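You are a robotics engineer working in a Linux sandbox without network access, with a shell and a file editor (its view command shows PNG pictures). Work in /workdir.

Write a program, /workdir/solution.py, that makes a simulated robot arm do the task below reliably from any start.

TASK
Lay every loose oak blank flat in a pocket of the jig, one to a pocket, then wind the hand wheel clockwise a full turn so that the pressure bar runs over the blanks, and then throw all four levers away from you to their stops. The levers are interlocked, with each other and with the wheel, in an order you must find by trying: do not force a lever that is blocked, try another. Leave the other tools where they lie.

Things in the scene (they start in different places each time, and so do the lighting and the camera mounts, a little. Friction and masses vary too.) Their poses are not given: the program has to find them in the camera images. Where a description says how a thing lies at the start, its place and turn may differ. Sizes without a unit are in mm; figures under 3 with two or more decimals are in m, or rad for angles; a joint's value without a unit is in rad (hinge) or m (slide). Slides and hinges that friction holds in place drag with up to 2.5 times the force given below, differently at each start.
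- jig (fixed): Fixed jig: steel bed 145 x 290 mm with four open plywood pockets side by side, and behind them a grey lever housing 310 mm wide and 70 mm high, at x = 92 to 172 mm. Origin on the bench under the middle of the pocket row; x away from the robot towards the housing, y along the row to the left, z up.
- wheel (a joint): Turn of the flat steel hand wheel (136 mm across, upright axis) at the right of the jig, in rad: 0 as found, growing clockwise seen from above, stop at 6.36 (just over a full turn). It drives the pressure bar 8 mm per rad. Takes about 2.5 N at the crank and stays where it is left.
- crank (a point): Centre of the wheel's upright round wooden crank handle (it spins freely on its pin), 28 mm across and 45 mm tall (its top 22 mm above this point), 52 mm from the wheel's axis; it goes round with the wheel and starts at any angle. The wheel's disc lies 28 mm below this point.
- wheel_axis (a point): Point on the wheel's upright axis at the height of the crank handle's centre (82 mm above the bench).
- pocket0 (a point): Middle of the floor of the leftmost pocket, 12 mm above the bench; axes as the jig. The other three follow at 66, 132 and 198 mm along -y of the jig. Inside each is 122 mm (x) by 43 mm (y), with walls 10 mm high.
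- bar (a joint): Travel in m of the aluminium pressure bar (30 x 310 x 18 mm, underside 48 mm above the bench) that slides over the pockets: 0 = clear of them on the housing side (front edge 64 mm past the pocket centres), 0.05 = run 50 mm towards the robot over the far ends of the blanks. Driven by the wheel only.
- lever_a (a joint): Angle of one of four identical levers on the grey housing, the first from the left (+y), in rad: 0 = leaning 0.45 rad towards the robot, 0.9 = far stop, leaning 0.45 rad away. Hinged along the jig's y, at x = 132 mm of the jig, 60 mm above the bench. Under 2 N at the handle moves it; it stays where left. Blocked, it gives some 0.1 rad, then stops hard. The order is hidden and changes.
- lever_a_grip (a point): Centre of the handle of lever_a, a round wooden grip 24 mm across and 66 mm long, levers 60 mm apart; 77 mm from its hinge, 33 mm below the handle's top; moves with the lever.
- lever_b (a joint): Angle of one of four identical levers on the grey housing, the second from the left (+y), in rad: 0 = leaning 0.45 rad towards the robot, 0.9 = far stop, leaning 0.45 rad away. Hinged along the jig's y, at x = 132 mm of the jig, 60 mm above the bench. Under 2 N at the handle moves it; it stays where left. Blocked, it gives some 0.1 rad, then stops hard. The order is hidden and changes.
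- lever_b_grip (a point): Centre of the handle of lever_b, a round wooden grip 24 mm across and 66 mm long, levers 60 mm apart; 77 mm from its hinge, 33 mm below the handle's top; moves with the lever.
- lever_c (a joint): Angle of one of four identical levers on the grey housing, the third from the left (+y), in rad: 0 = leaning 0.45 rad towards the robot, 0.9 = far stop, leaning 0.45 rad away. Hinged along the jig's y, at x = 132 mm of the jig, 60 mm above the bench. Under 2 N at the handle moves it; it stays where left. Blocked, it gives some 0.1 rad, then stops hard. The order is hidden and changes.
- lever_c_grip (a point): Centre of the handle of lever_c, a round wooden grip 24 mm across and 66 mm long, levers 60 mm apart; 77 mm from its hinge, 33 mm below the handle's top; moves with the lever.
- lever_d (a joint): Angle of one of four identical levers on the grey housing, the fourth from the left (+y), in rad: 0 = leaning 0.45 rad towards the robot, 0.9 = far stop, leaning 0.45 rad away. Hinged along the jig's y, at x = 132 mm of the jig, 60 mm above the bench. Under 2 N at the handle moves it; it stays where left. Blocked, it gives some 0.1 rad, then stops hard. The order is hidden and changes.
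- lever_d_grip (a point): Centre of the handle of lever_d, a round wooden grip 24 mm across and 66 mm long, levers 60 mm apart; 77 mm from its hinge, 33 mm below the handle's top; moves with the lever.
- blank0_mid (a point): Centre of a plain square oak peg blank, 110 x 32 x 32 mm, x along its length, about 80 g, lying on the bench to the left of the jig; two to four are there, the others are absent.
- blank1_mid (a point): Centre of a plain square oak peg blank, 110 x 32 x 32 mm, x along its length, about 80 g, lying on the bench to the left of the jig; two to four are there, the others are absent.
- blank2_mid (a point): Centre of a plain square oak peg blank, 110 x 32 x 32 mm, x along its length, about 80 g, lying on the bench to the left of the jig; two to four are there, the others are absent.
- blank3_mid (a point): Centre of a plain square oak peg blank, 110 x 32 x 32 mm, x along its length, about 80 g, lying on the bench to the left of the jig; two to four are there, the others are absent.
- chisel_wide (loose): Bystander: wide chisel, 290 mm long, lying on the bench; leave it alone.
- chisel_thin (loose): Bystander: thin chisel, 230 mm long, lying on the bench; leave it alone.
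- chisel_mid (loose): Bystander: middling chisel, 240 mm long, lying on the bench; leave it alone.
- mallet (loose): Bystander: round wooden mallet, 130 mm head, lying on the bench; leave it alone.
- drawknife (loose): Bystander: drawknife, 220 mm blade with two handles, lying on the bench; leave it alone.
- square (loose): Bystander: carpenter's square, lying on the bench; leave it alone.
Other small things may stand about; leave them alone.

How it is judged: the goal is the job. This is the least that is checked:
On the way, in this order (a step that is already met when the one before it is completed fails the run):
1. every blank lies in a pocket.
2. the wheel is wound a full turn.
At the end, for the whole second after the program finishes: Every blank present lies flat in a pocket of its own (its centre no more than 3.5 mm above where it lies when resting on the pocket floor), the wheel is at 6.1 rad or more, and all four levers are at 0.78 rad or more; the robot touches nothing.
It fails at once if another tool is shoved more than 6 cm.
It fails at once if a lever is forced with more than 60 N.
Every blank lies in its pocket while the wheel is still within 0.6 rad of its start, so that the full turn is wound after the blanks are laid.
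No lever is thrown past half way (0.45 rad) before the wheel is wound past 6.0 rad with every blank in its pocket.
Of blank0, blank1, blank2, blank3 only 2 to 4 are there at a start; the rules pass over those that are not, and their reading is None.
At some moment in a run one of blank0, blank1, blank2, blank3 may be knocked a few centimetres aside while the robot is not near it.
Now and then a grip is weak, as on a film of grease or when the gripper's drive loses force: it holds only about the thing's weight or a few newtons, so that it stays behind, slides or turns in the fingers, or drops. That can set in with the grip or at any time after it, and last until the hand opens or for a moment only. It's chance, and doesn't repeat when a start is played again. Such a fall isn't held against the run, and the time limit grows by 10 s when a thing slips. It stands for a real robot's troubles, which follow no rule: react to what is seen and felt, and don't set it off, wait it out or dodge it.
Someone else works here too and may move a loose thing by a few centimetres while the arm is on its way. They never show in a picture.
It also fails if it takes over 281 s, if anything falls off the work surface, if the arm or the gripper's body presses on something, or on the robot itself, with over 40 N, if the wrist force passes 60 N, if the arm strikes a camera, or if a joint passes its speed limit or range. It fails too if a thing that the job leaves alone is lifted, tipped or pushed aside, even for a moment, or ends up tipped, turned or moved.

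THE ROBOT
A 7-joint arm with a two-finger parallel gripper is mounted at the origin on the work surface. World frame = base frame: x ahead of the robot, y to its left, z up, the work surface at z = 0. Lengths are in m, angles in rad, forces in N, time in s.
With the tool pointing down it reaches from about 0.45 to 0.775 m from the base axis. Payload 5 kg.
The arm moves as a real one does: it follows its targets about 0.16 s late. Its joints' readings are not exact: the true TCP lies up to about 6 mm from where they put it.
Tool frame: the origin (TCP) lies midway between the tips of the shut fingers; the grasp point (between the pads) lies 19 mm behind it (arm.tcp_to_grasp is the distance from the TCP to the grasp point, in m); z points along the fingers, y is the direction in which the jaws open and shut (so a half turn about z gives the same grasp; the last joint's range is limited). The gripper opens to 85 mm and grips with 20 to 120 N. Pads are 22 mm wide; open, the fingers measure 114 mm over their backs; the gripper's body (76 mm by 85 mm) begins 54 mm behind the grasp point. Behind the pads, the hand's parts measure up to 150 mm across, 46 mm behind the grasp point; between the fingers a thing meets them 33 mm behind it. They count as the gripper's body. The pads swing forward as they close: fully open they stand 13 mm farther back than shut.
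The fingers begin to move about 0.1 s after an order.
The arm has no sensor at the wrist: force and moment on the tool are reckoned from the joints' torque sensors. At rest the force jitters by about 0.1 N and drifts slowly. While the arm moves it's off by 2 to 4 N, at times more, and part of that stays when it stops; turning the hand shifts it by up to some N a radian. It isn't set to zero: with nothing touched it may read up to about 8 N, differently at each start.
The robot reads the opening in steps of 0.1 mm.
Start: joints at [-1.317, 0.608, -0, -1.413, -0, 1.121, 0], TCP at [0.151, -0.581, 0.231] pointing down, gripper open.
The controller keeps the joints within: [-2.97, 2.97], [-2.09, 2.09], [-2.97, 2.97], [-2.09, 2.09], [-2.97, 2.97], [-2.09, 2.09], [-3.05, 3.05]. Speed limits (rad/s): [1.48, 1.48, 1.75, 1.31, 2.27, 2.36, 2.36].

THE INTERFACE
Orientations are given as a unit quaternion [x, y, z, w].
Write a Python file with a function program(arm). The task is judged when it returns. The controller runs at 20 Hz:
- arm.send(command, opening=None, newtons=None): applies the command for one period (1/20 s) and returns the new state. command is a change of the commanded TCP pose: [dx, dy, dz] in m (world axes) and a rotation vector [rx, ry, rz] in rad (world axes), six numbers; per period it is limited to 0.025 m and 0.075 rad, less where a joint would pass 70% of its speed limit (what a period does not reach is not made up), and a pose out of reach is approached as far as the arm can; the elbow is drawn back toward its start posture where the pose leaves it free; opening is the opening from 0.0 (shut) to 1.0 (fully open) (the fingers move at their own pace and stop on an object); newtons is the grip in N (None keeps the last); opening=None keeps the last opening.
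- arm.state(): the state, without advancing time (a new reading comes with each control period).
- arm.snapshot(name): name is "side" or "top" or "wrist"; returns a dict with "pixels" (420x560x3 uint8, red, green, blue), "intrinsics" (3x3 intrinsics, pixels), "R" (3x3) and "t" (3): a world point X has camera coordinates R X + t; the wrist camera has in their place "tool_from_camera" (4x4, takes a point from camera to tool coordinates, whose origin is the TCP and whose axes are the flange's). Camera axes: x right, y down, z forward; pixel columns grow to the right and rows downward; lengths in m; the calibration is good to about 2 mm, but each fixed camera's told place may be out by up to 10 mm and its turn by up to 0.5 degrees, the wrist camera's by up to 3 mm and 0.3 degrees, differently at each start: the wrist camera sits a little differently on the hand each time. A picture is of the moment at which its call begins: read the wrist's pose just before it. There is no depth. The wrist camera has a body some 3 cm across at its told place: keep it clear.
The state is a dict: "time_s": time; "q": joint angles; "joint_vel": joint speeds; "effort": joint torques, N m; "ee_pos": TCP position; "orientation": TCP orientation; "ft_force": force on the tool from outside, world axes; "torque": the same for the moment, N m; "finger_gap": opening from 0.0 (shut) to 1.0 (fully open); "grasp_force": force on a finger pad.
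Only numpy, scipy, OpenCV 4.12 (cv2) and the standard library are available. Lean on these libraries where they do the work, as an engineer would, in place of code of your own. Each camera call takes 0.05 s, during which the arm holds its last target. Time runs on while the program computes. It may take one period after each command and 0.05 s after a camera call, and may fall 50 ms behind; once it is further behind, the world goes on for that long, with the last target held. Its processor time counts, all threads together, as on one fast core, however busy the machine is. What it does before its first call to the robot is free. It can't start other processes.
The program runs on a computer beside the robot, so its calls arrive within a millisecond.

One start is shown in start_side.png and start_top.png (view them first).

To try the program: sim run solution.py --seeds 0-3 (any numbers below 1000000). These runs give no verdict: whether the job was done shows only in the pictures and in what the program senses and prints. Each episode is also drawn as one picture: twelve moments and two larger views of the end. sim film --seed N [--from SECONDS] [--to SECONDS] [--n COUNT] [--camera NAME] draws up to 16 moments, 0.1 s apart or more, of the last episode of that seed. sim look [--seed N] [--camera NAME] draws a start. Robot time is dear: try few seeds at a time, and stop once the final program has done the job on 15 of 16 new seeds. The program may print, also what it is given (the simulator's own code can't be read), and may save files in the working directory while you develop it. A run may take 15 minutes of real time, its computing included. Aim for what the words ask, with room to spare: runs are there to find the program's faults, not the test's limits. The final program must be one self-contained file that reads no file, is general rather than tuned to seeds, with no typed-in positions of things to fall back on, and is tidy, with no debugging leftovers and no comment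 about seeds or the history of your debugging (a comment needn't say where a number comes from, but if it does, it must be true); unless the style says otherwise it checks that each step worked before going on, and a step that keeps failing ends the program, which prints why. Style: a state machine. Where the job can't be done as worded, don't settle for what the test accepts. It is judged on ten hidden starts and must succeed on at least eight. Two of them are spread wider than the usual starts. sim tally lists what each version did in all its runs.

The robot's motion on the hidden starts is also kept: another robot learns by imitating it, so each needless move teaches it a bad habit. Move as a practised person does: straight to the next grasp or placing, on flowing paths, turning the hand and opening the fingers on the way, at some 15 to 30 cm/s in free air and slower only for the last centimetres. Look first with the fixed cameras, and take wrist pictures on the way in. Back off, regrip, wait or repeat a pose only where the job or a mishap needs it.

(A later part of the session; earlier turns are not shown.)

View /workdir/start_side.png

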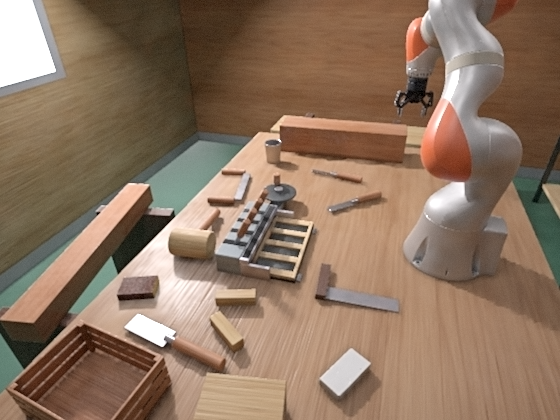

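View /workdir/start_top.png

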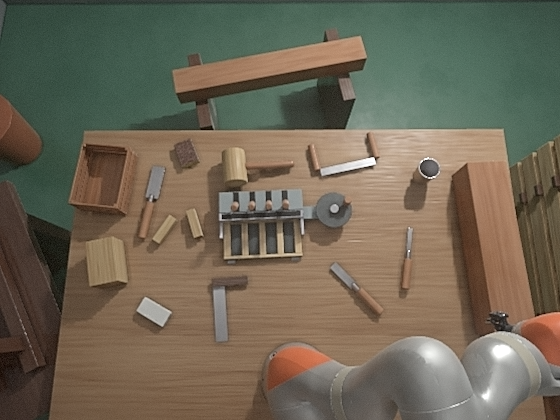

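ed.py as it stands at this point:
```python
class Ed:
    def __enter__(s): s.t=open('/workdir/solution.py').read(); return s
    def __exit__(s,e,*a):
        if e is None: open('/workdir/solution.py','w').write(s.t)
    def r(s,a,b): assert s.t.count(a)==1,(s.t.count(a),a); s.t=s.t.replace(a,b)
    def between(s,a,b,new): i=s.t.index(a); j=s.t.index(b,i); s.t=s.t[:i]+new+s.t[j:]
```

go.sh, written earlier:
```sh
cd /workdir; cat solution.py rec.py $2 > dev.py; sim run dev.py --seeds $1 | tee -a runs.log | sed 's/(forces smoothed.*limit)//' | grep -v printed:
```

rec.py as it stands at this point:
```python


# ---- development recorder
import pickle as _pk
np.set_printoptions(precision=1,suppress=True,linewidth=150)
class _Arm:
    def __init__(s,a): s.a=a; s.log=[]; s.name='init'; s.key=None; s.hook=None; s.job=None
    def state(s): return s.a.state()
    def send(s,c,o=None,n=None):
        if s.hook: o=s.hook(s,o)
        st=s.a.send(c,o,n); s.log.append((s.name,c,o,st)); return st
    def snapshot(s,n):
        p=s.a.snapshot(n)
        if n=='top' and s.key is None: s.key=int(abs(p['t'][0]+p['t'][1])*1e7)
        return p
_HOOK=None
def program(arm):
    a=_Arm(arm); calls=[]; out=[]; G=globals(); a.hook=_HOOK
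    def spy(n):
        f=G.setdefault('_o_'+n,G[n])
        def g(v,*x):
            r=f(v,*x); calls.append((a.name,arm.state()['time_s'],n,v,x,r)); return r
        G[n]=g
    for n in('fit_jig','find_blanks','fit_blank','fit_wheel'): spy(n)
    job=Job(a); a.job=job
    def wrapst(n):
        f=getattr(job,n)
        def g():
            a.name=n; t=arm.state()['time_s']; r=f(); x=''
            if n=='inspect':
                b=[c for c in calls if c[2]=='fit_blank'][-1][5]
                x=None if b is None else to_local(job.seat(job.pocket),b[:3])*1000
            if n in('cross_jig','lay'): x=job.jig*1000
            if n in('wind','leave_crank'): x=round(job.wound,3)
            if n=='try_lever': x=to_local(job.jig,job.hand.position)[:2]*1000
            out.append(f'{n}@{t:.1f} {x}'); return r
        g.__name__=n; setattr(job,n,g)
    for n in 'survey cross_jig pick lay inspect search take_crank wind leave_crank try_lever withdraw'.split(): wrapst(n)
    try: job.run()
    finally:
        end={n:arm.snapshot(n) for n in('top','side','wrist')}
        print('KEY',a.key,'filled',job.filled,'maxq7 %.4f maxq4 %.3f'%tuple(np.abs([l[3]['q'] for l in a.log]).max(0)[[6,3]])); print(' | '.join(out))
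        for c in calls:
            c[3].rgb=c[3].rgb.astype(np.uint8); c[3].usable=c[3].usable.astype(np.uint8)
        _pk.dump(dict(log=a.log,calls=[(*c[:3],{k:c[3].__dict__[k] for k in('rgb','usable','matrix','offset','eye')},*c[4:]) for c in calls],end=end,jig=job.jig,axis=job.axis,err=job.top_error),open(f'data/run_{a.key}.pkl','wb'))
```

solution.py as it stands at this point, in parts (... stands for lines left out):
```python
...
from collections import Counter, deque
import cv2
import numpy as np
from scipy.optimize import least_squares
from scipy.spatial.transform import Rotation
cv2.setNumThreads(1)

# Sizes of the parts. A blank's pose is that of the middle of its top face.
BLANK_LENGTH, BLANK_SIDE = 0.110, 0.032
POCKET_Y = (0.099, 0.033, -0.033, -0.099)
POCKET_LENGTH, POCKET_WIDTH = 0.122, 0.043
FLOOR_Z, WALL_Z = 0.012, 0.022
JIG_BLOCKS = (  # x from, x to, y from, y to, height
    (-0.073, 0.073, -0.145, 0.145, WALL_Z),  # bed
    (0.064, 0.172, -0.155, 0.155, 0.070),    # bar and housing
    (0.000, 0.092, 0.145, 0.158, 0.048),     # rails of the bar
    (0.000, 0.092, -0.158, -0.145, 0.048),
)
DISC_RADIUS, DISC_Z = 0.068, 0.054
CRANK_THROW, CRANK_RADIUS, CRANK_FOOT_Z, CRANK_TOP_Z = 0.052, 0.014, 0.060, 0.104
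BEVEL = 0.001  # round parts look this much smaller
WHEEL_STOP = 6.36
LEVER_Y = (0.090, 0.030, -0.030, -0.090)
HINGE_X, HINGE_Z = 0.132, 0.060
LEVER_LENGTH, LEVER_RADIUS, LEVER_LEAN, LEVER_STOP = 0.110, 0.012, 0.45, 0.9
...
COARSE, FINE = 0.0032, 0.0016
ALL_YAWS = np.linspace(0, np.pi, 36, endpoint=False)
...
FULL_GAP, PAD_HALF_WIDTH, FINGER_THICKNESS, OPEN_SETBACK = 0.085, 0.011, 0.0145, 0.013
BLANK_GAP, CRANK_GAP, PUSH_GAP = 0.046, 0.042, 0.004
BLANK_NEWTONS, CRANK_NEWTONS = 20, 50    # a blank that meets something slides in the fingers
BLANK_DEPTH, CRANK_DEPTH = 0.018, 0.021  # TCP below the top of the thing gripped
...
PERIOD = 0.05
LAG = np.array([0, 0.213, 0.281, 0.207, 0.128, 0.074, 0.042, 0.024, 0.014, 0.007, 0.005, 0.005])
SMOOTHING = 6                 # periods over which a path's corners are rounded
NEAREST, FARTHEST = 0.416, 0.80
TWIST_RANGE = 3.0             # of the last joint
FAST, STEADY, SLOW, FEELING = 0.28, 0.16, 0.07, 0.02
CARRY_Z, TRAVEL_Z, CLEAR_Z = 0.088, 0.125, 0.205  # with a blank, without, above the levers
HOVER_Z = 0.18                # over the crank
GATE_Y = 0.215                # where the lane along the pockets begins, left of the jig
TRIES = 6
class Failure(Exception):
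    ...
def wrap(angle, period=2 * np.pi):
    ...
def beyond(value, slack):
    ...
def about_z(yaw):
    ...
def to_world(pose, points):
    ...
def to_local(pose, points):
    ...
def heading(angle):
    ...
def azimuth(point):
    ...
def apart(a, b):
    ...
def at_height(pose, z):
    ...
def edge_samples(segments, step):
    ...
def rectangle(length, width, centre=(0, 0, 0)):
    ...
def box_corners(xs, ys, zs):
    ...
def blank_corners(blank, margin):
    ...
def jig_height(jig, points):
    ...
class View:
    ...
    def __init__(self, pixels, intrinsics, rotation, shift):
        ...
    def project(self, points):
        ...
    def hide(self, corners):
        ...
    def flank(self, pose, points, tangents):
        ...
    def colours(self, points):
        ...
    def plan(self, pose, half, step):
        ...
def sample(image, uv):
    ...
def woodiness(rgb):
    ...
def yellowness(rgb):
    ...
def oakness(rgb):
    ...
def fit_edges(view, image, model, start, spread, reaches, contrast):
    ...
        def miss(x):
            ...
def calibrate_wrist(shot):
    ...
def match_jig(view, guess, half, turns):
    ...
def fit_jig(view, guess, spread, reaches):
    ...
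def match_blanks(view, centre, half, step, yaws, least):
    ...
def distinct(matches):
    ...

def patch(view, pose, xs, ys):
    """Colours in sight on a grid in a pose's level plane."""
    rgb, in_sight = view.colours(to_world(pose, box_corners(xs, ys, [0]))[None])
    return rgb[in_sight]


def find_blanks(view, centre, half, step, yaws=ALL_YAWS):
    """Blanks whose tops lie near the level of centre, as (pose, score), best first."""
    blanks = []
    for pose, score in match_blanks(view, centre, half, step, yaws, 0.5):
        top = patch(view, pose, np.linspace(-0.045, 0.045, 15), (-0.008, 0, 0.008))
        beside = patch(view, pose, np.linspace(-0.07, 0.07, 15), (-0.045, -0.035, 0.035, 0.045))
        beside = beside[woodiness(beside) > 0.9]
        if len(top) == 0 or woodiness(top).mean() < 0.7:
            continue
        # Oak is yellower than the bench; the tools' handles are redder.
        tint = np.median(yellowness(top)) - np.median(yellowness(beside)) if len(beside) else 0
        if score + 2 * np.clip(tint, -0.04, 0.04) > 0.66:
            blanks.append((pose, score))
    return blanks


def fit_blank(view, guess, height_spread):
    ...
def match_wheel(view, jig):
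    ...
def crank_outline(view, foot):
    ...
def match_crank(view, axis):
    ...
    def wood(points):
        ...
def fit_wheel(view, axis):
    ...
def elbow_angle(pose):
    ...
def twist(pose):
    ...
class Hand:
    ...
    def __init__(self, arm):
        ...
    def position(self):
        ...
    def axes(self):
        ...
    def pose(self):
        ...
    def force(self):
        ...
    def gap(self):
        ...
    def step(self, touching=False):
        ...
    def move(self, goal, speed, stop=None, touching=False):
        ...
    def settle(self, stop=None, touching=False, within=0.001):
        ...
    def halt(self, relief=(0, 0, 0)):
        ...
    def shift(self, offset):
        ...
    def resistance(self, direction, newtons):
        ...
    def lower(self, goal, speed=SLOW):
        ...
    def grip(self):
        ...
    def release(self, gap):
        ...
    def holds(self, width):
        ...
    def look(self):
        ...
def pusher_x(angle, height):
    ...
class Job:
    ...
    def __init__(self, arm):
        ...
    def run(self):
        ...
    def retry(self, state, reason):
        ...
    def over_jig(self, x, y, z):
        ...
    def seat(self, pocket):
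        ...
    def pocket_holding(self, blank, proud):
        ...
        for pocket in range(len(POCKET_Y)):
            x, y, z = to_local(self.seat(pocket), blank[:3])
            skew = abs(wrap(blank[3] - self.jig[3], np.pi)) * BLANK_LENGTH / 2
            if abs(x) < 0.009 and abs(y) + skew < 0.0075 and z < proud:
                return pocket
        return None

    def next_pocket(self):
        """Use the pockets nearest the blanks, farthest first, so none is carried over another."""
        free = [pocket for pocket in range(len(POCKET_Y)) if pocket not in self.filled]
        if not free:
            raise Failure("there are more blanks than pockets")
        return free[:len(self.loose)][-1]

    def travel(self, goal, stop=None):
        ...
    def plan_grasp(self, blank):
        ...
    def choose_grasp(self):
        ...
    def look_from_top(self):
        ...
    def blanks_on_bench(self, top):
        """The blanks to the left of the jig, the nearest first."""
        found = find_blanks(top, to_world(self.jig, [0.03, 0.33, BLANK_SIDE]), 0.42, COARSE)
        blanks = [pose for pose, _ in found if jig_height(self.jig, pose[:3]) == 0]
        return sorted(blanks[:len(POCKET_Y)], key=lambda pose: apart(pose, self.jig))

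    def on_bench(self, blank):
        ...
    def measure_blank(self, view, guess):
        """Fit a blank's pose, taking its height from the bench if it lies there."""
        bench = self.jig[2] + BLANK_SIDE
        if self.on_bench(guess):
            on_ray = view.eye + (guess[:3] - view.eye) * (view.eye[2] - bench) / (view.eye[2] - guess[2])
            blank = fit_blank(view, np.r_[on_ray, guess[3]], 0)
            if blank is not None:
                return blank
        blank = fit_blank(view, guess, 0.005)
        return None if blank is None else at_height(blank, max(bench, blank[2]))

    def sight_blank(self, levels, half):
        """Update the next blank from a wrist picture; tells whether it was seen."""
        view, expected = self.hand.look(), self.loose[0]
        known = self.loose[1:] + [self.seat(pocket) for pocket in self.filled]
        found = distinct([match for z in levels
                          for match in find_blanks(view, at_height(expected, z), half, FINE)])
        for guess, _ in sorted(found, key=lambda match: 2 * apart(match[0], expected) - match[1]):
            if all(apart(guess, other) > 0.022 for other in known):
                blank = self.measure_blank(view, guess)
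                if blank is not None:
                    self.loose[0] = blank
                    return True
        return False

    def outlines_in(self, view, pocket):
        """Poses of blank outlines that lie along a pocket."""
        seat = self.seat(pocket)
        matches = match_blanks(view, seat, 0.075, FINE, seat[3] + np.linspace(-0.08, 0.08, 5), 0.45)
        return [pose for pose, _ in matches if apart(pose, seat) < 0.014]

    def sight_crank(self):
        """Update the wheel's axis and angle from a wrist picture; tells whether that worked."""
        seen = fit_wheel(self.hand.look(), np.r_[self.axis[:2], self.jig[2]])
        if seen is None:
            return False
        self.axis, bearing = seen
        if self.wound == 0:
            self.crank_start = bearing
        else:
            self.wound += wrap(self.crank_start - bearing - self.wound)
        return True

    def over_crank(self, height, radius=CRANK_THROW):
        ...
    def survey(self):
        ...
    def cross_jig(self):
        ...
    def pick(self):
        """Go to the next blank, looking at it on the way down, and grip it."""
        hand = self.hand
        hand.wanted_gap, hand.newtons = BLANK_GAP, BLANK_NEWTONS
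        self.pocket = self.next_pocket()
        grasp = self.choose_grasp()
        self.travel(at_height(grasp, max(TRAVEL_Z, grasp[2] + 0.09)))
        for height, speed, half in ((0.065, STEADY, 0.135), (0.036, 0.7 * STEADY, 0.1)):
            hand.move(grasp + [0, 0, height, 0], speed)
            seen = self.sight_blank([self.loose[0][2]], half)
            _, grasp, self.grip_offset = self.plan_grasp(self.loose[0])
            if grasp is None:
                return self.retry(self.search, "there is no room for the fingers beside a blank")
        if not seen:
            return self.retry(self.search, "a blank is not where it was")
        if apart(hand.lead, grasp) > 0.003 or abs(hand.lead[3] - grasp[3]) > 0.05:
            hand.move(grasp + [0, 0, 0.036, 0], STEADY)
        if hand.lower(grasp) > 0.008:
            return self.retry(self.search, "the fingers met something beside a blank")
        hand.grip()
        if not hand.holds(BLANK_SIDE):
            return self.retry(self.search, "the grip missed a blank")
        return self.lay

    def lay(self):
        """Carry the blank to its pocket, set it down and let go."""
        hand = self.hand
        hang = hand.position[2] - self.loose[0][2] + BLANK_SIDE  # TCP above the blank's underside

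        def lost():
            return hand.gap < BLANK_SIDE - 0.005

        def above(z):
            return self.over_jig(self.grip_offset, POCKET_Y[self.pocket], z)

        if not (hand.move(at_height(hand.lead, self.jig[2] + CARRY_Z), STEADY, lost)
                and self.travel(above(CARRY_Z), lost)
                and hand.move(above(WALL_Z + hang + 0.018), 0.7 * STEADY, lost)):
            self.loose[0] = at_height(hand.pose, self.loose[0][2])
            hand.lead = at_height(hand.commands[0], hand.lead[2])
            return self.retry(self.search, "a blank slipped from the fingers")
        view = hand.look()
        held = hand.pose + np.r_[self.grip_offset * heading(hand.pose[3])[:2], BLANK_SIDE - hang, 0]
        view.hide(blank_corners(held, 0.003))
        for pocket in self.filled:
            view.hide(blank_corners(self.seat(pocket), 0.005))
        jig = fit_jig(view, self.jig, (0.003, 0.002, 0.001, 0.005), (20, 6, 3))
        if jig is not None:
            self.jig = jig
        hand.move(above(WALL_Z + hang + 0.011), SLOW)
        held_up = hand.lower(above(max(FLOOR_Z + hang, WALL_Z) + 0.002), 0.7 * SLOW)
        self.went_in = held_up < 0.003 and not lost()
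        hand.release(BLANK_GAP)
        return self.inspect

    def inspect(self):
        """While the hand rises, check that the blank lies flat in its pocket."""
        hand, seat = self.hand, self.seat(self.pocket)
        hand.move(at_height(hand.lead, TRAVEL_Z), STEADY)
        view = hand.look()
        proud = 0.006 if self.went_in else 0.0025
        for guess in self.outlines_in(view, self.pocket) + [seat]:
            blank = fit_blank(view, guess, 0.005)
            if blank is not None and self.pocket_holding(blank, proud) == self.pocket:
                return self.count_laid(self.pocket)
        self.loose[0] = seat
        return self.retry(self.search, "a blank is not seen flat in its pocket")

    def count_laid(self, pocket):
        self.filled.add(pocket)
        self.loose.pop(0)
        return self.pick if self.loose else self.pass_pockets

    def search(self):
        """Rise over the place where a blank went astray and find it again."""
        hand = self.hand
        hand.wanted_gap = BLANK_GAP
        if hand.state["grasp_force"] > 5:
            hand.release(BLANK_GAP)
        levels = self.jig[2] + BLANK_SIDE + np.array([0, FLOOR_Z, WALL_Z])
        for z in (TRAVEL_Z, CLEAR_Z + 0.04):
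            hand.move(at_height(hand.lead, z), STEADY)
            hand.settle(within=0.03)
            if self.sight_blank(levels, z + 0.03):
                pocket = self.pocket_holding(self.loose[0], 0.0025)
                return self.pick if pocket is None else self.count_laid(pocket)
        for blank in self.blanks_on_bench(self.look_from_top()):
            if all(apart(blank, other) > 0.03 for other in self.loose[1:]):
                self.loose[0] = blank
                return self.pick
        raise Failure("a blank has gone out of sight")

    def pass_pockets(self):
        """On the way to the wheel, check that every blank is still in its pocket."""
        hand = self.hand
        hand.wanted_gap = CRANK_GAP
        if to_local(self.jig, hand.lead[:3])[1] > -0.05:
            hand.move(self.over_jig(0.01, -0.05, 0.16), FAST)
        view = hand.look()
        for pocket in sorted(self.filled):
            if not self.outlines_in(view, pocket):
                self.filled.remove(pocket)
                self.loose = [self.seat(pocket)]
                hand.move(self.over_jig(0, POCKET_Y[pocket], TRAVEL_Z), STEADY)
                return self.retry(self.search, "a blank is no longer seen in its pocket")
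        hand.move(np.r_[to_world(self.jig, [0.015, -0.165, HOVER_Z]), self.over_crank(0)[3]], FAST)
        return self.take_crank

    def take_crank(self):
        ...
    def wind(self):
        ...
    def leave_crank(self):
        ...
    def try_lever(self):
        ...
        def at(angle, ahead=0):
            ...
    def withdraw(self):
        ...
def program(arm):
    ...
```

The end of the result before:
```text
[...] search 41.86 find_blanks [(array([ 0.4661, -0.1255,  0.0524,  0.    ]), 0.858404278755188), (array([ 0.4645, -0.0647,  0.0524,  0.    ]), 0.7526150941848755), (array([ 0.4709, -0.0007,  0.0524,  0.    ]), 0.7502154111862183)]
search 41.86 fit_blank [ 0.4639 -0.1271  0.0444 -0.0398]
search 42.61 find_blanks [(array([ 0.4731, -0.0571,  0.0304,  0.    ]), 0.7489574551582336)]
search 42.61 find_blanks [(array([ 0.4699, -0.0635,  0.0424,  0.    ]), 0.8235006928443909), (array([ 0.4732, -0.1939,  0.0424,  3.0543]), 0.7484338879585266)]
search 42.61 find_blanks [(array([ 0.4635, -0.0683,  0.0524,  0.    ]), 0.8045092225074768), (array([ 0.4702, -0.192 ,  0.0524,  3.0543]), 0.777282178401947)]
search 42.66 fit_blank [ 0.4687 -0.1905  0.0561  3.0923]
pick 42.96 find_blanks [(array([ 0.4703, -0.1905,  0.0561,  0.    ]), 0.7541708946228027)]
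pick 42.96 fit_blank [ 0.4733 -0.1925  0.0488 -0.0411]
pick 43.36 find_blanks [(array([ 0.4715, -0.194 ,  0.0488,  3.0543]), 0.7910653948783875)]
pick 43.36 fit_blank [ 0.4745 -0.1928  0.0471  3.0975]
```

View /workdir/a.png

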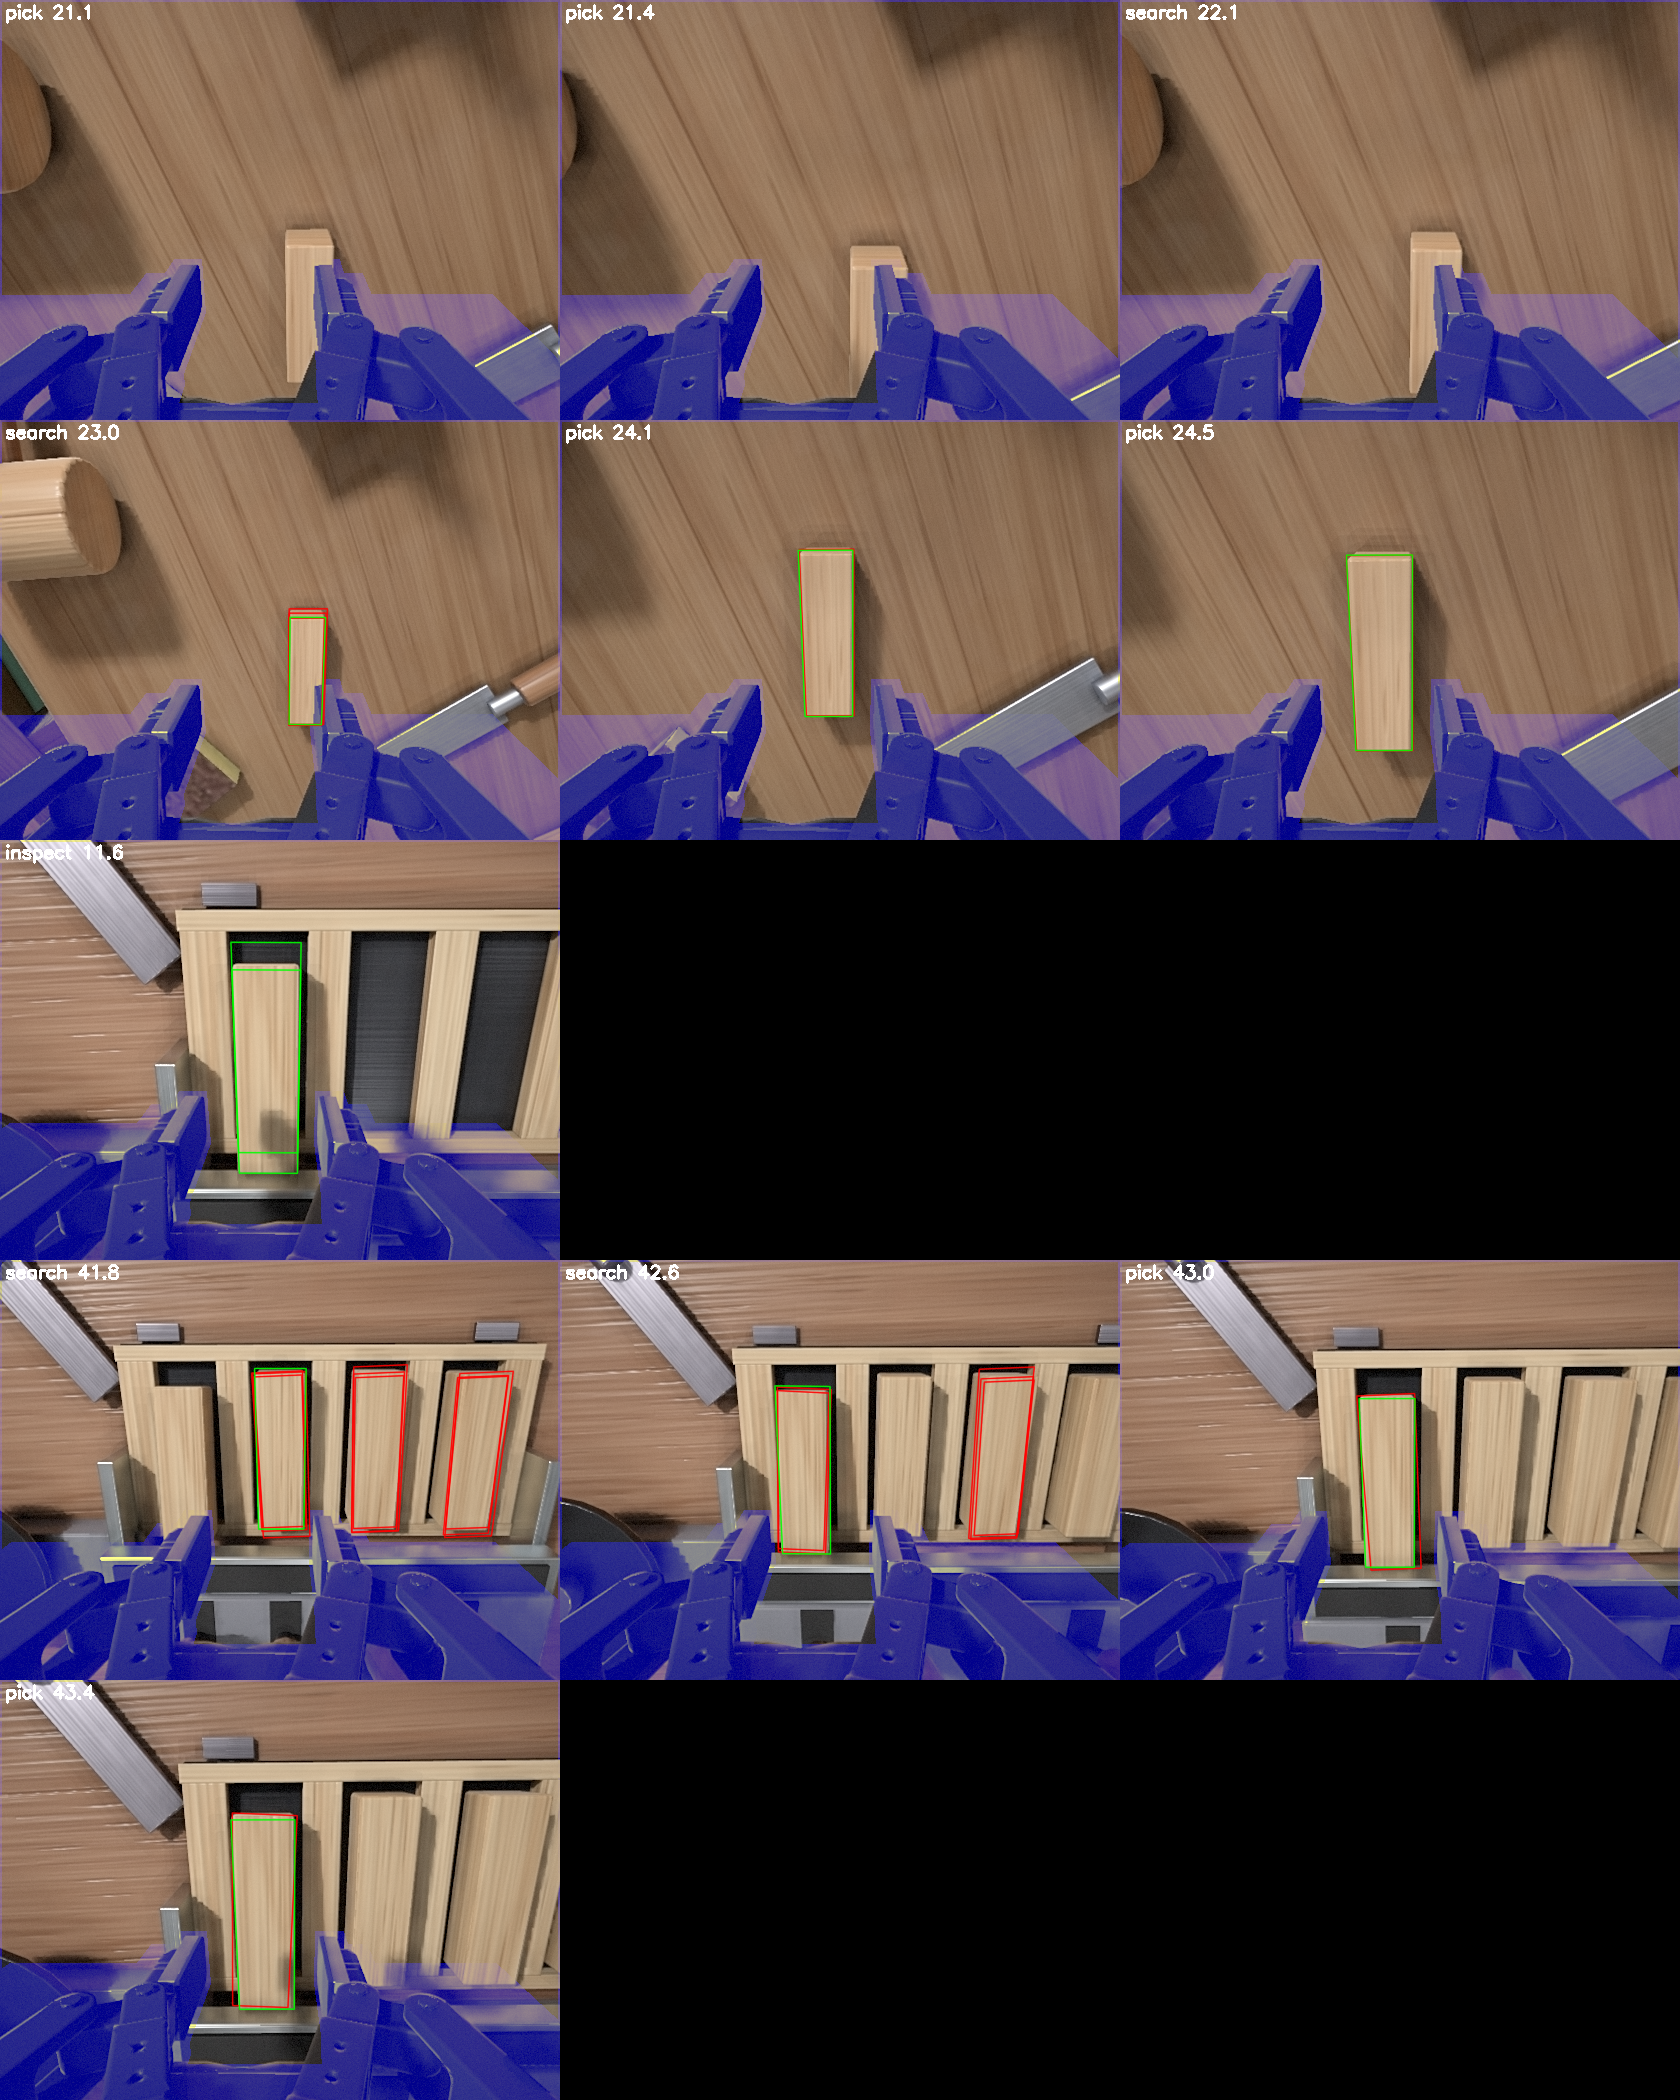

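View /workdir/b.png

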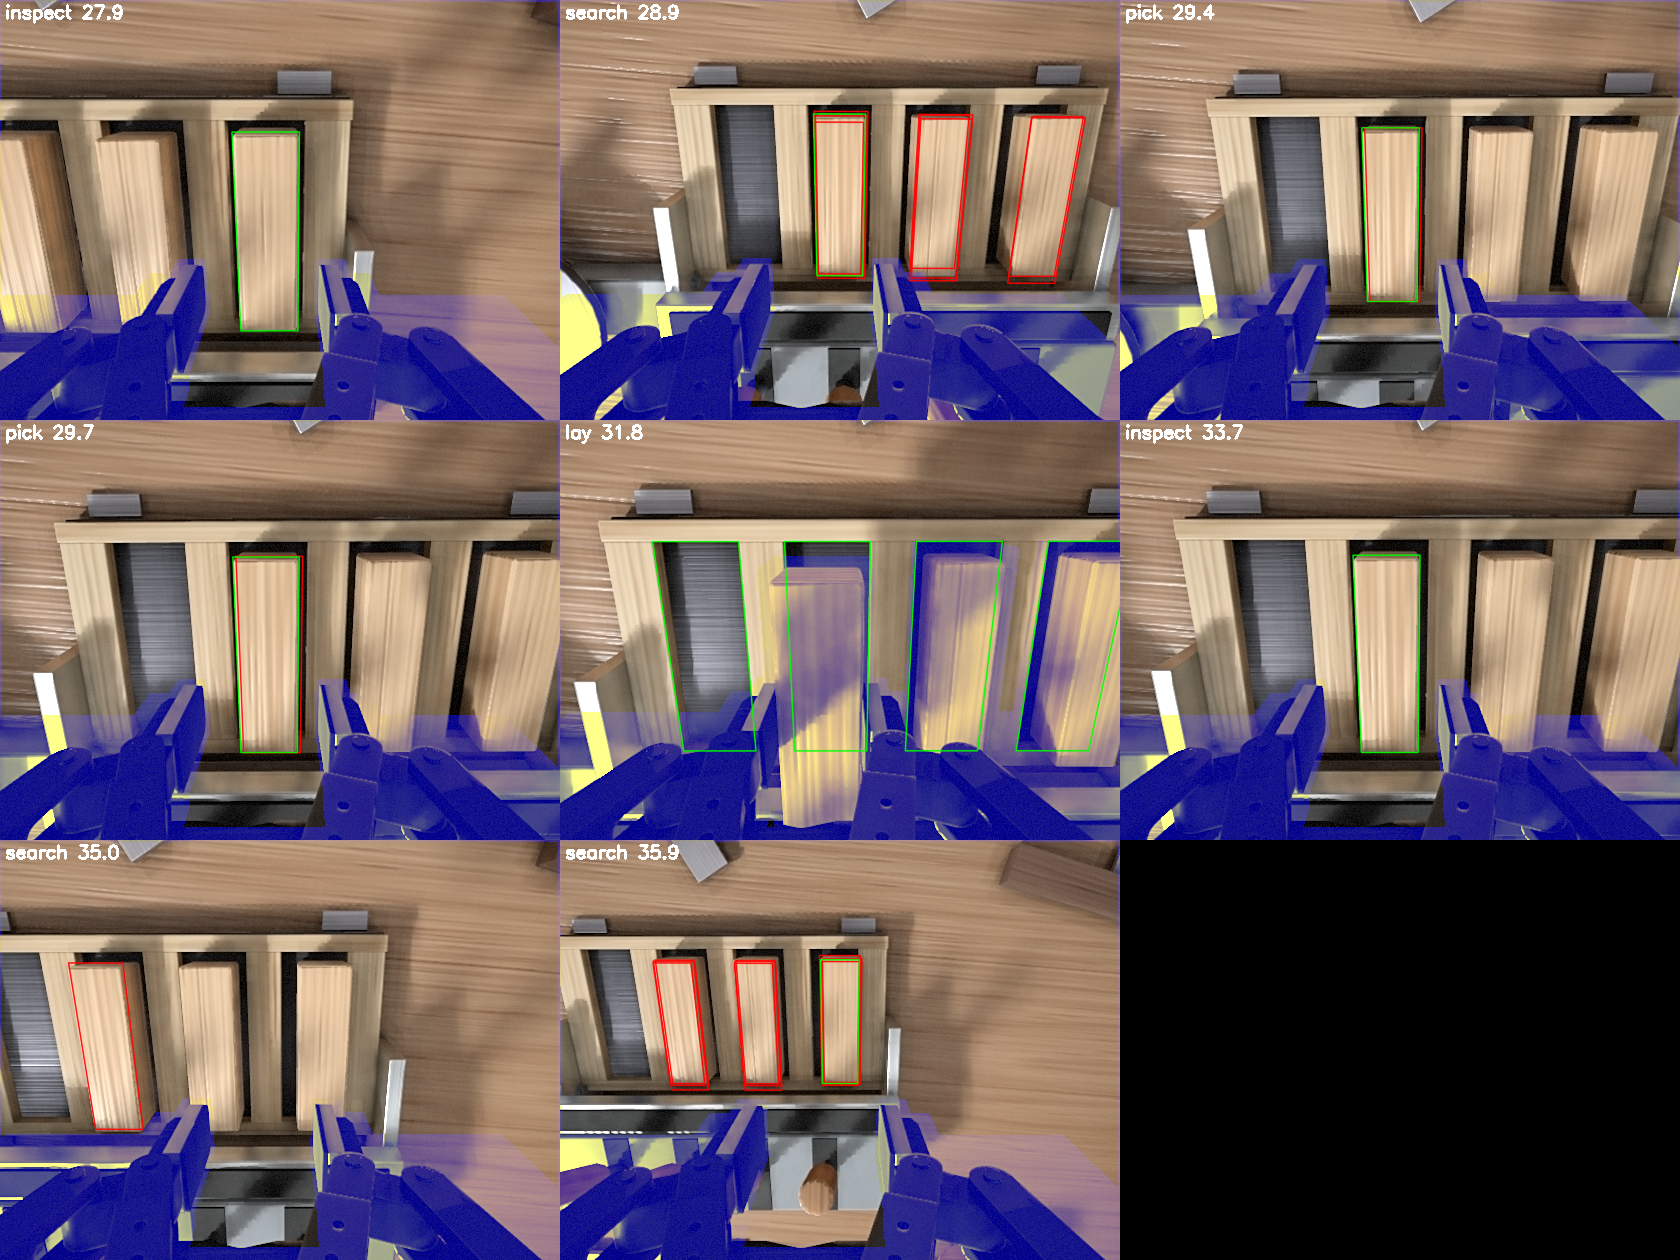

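```bash
cd /workdir; python3 - <<'E'
from ed import Ed
with Ed() as e:
    e.between("        beside = beside[woodiness","        if score + 2 *",'''        if len(top) == 0 or len(beside) == 0 or woodiness(top).mean() < 0.7:
            continue
        # Oak is yellower than the bench, the tools' handles are redder; plywood tells nothing.
        tint = np.median(yellowness(top)) - np.median(yellowness(beside))
        if jig_height(jig, pose[:3]) > 0:
            tint = 0.01
''')
    e.r("def find_blanks(view, centre, half, step, yaws=ALL_YAWS):","def find_blanks(view, jig, centre, half, step):")
    e.r("half, step, yaws, 0.5)","half, step, ALL_YAWS, 0.5)")
    e.r("        if len(top) == 0 or len(beside)","        beside = beside[woodiness(beside) > 0.9]\n        if len(top) == 0 or len(beside)")
    e.r("find_blanks(top, to_world(self.jig, [0.03, 0.33, BLANK_SIDE]), 0.42, COARSE)","find_blanks(top, self.jig, to_world(self.jig, [0.03, 0.33, BLANK_SIDE]), 0.42, COARSE)")
    e.r("find_blanks(view, at_height","find_blanks(view, self.jig, at_height")
    e.r("        return None if blank is None else at_height(blank, max(bench, blank[2]))","        if blank is None or blank[2] < bench - 0.008:\n            return None\n        return at_height(blank, max(bench, blank[2]))")
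    e.between("    def outlines_in(","    def sight_crank(",'''    def track_waiting_blanks(self):
        """Follow, with the top camera, a blank that was knocked aside while it waited."""
        seen = self.blanks_on_bench(self.look_from_top())
        strays = [pose for pose in seen if all(apart(pose, b) > 0.015 for b in self.loose[1:])]
        for index, blank in enumerate(self.loose[1:], 1):
            near = [pose for pose in strays if apart(pose, blank) < 0.15]
            near += [pose for pose in seen if apart(pose, blank) <= 0.015]
            self.loose[index] = min(near, key=lambda pose: apart(pose, blank), default=blank)
            strays = [pose for pose in strays if pose is not self.loose[index]]

''')
    e.between("        for height, speed, half in","        if apart(hand.lead, grasp) > 0.003",'''        for height, speed, half in ((0.065, STEADY, 0.135), (0.036, 0.7 * STEADY, 0.1)):
            hand.move(grasp + [0, 0, height, 0], speed)
            if apart(hand.position, grasp) > 0.015:  # or a finger would hide the blank
                hand.settle(within=0.025)
            if not self.sight_blank([self.loose[0][2]], half):
                return self.retry(self.search_widely, "a blank is not where it was")
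            if (pocket := self.pocket_below()) is not None:
                return self.count_laid(pocket)
            _, grasp, self.grip_offset = self.plan_grasp(self.loose[0])
            if grasp is None:
                return self.retry(self.search, "there is no room for the fingers beside a blank")
''')
    e.r("if apart(hand.position, grasp) > 0.015:","if apart(hand.position, grasp) > 0.02:")
    e.r("    def next_pocket(self):",'''    def pocket_below(self):
        """The pocket in which the next blank, seen from straight above, already lies flat."""
        blank = self.loose[0]
        return self.pocket_holding(blank, 0.0025) if apart(blank, self.hand.position) < 0.02 else None

    def next_pocket(self):''')
    e.r("        hand.release(BLANK_GAP)\n        return self.inspect",'''        if len(self.loose) > 1:
            hand.wanted_gap = BLANK_GAP
            hand.step(touching=True)
            self.track_waiting_blanks()
        hand.release(BLANK_GAP)
        return self.inspect''')
    e.between("        proud = 0.006 if","        self.loose[0] = seat",'''        yaws = seat[3] + np.linspace(-0.08, 0.08, 5)
        for guess, _ in match_blanks(view, seat, 0.075, FINE, yaws, 0.45):
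            blank = fit_blank(view, guess, 0.005)
            if blank is not None:
                off_the_walls = self.went_in and apart(blank, seat) < 0.0037
                if self.pocket_holding(blank, 0.006 if off_the_walls else 0.0025) == self.pocket:
                    return self.count_laid(self.pocket)
''')
    e.between("        levels = self.jig[2]","        for blank in self.blanks_on_bench",'''        hand.move(at_height(hand.lead, TRAVEL_Z), STEADY)
        hand.settle(within=0.03)
        if not self.sight_blank(self.jig[2] + BLANK_LEVELS, 0.15):
            return self.search_widely
        pocket = self.pocket_below()
        return self.pick if pocket is None else self.count_laid(pocket)

    def search_widely(self):
        """Look for that blank from higher up, and failing that with the top camera."""
        hand = self.hand
        hand.move(at_height(hand.lead, CLEAR_Z), FAST)
        hand.move(hand.lead + np.r_[-0.03 * heading(hand.lead[3])[:2], 0.03, 0], FAST)
        hand.settle(within=0.02)
        if self.sight_blank(self.jig[2] + BLANK_LEVELS, 0.22):
            return self.pick
''')
    e.r("JIG_BLOCKS = (","BLANK_LEVELS = BLANK_SIDE + np.array([0, FLOOR_Z, WALL_Z])  # on the bench, in a pocket, on walls\nJIG_BLOCKS = (")
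    e.r("            if not self.outlines_in(view, pocket):\n",'''            floor = patch(view, self.seat(pocket) - [0, 0, BLANK_SIDE, 0],
                          np.linspace(-0.044, 0.044, 23), (-0.007, 0, 0.007))
            if np.sum(woodiness(floor) < 0.3) > 4:  # bare steel
''')
s=open('rec.py').read().replace("inspect search take","inspect search search_widely pass_pockets take"); open('rec.py','w').write(s)
E
cat > h_drop.py <<'E'
def _HOOK(a,o):
    j=a.job
    if j is None: return o
    if not hasattr(a,'done'): a.done=set(); a.n=0; a.rng=np.random.default_rng(a.key); a.u=a.rng.random(9)
    k=len(j.filled)
    if a.name=='lay' and k not in a.done:
        p=to_local(j.jig,j.hand.position); y0=POCKET_Y[j.pocket]
        if p[2]>.05 and p[1]<y0+.004+a.u[k]*(.27-y0): a.done.add(k); a.n=3; print('  DROP at',p*1000)
    if a.n>0: a.n-=1; return .036/.085
    return o
E
bash go.sh 10-13 h_drop.py
```

```text
seed 10: ran (23.23 s, 0.23 s of it while the program computed)
  peaks : {'wrist_N': 8.22, 'joint_speed': 0.52}; upsets: ['blank2 knocked at 16.8 s']
      DROP at [ 22.5 234.7  87.9]
    8.1 s: a blank slipped from the fingers
      DROP at [-19.3 221.1  87.9]
    20.4 s: a blank slipped from the fingers
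    Stopped in state 'pick': a blank lies where the hand cannot take it.
    KEY 5880206 filled {1} maxq7 2.9604 maxq4 2.067
    survey@0.1  | cross_jig@0.1 [ 440.5 -100.9   -2.6   76. ] | pick@2.9  | lay@6.0 [ 440.5 -100.9   -2.6   76. ] | search@8.1  | search_widely@8.5  | pick@9.3  | lay@11.8 [ 438.4 -102.6   -2.1   72.6] | inspect@14.6 [-2.2  0.6  3. ] | pick@15.3  | lay@18.6 [ 438.4 -102.6   -2.1   72.6] | search@20.4  | search_widely@20.9 
seed 11: ran (38.98 s, 0.73 s of it while the program computed)
  peaks : {'wrist_N': 8.14, 'joint_speed': 0.61}; upsets: ['blank2 knocked at 24.0 s']
      DROP at [  9.5 163.6  88. ]
    8.7 s: a blank slipped from the fingers
    10.5 s: a blank is not where it was
      DROP at [-4.6 95.7 88. ]
    26.6 s: a blank slipped from the fingers
    29.1 s: a blank is not where it was
    30.8 s: a blank is not where it was
    32.5 s: a blank is not where it was
    34.2 s: a blank is not where it was
    35.8 s: a blank is not where it was
    Stopped in state 'pick': a blank is not where it was (6 times).
    KEY 5471120 filled {3} maxq7 2.9136 maxq4 2.033
    survey@0.1  | cross_jig@0.2 [450.7 -58.    2.3  78.5] | pick@3.1  | lay@6.2 [450.7 -58.    2.3  78.5] | search@8.7  | search_widely@9.0  | pick@9.8  | search_widely@10.6  | pick@11.5  | lay@13.8 [448.5 -62.1   0.7  74.1] | inspect@16.6 [ 1.1  2.  -0.4] | pick@17.3  | lay@22.7 [448.5 -62.1   0.7  74.1] | search@26.6  | search_widely@27.1  | pick@27.9  | search_widely@29.1  | pick@30.1  | search_widely@30.9  | pick@31.8  | search_widely@32.5  | pick@33.5  | search_widely@34.2  | pick@35.1  | search_widely@35.9 
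seed 12: ran (20.12 s, 0.57 s of it while the program computed)
  peaks : {'wrist_N': 4.77, 'joint_speed': 0.55}; upsets: ['blank1 knocked at 15.7 s']
      DROP at [  7.  123.2  88. ]
    8.5 s: a blank slipped from the fingers
    10.4 s: a blank is not where it was
    12.0 s: a blank is not where it was
    13.7 s: a blank is not where it was
    15.3 s: a blank is not where it was
    16.9 s: a blank is not where it was
    Stopped in state 'pick': a blank is not where it was (6 times).
    KEY 5881723 filled set() maxq7 2.9410 maxq4 1.668
    survey@0.1  | cross_jig@0.1 [547.6  59.8  -3.5  82.1] | pick@3.7  | lay@6.6 [547.6  59.8  -3.5  82.1] | search@8.5  | search_widely@8.9  | pick@9.8  | search_widely@10.4  | pick@11.4  | search_widely@12.1  | pick@13.0  | search_widely@13.7  | pick@14.7  | search_widely@15.4  | pick@16.3  | search_widely@17.0 
seed 13: stopped at 8.92 s: the force at the wrist passed 60 N (8.92 s, 0.05 s of it while the program computed)
  peaks : {'wrist_N': 61.8, 'joint_speed': 0.43}; upsets: ['blank1 was moved 32 mm at 3.8 s']
      DROP at [ 2.3 12.7 87.7]
seed 10 drawn, picture: /workdir/pics/film_64_10.png
seed 11 drawn, picture: /workdir/pics/film_64_11.png
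seed 12 drawn, picture: /workdir/pics/film_64_12.png
seed 13 drawn, picture: /workdir/pics/film_64_13.png
4 run
```

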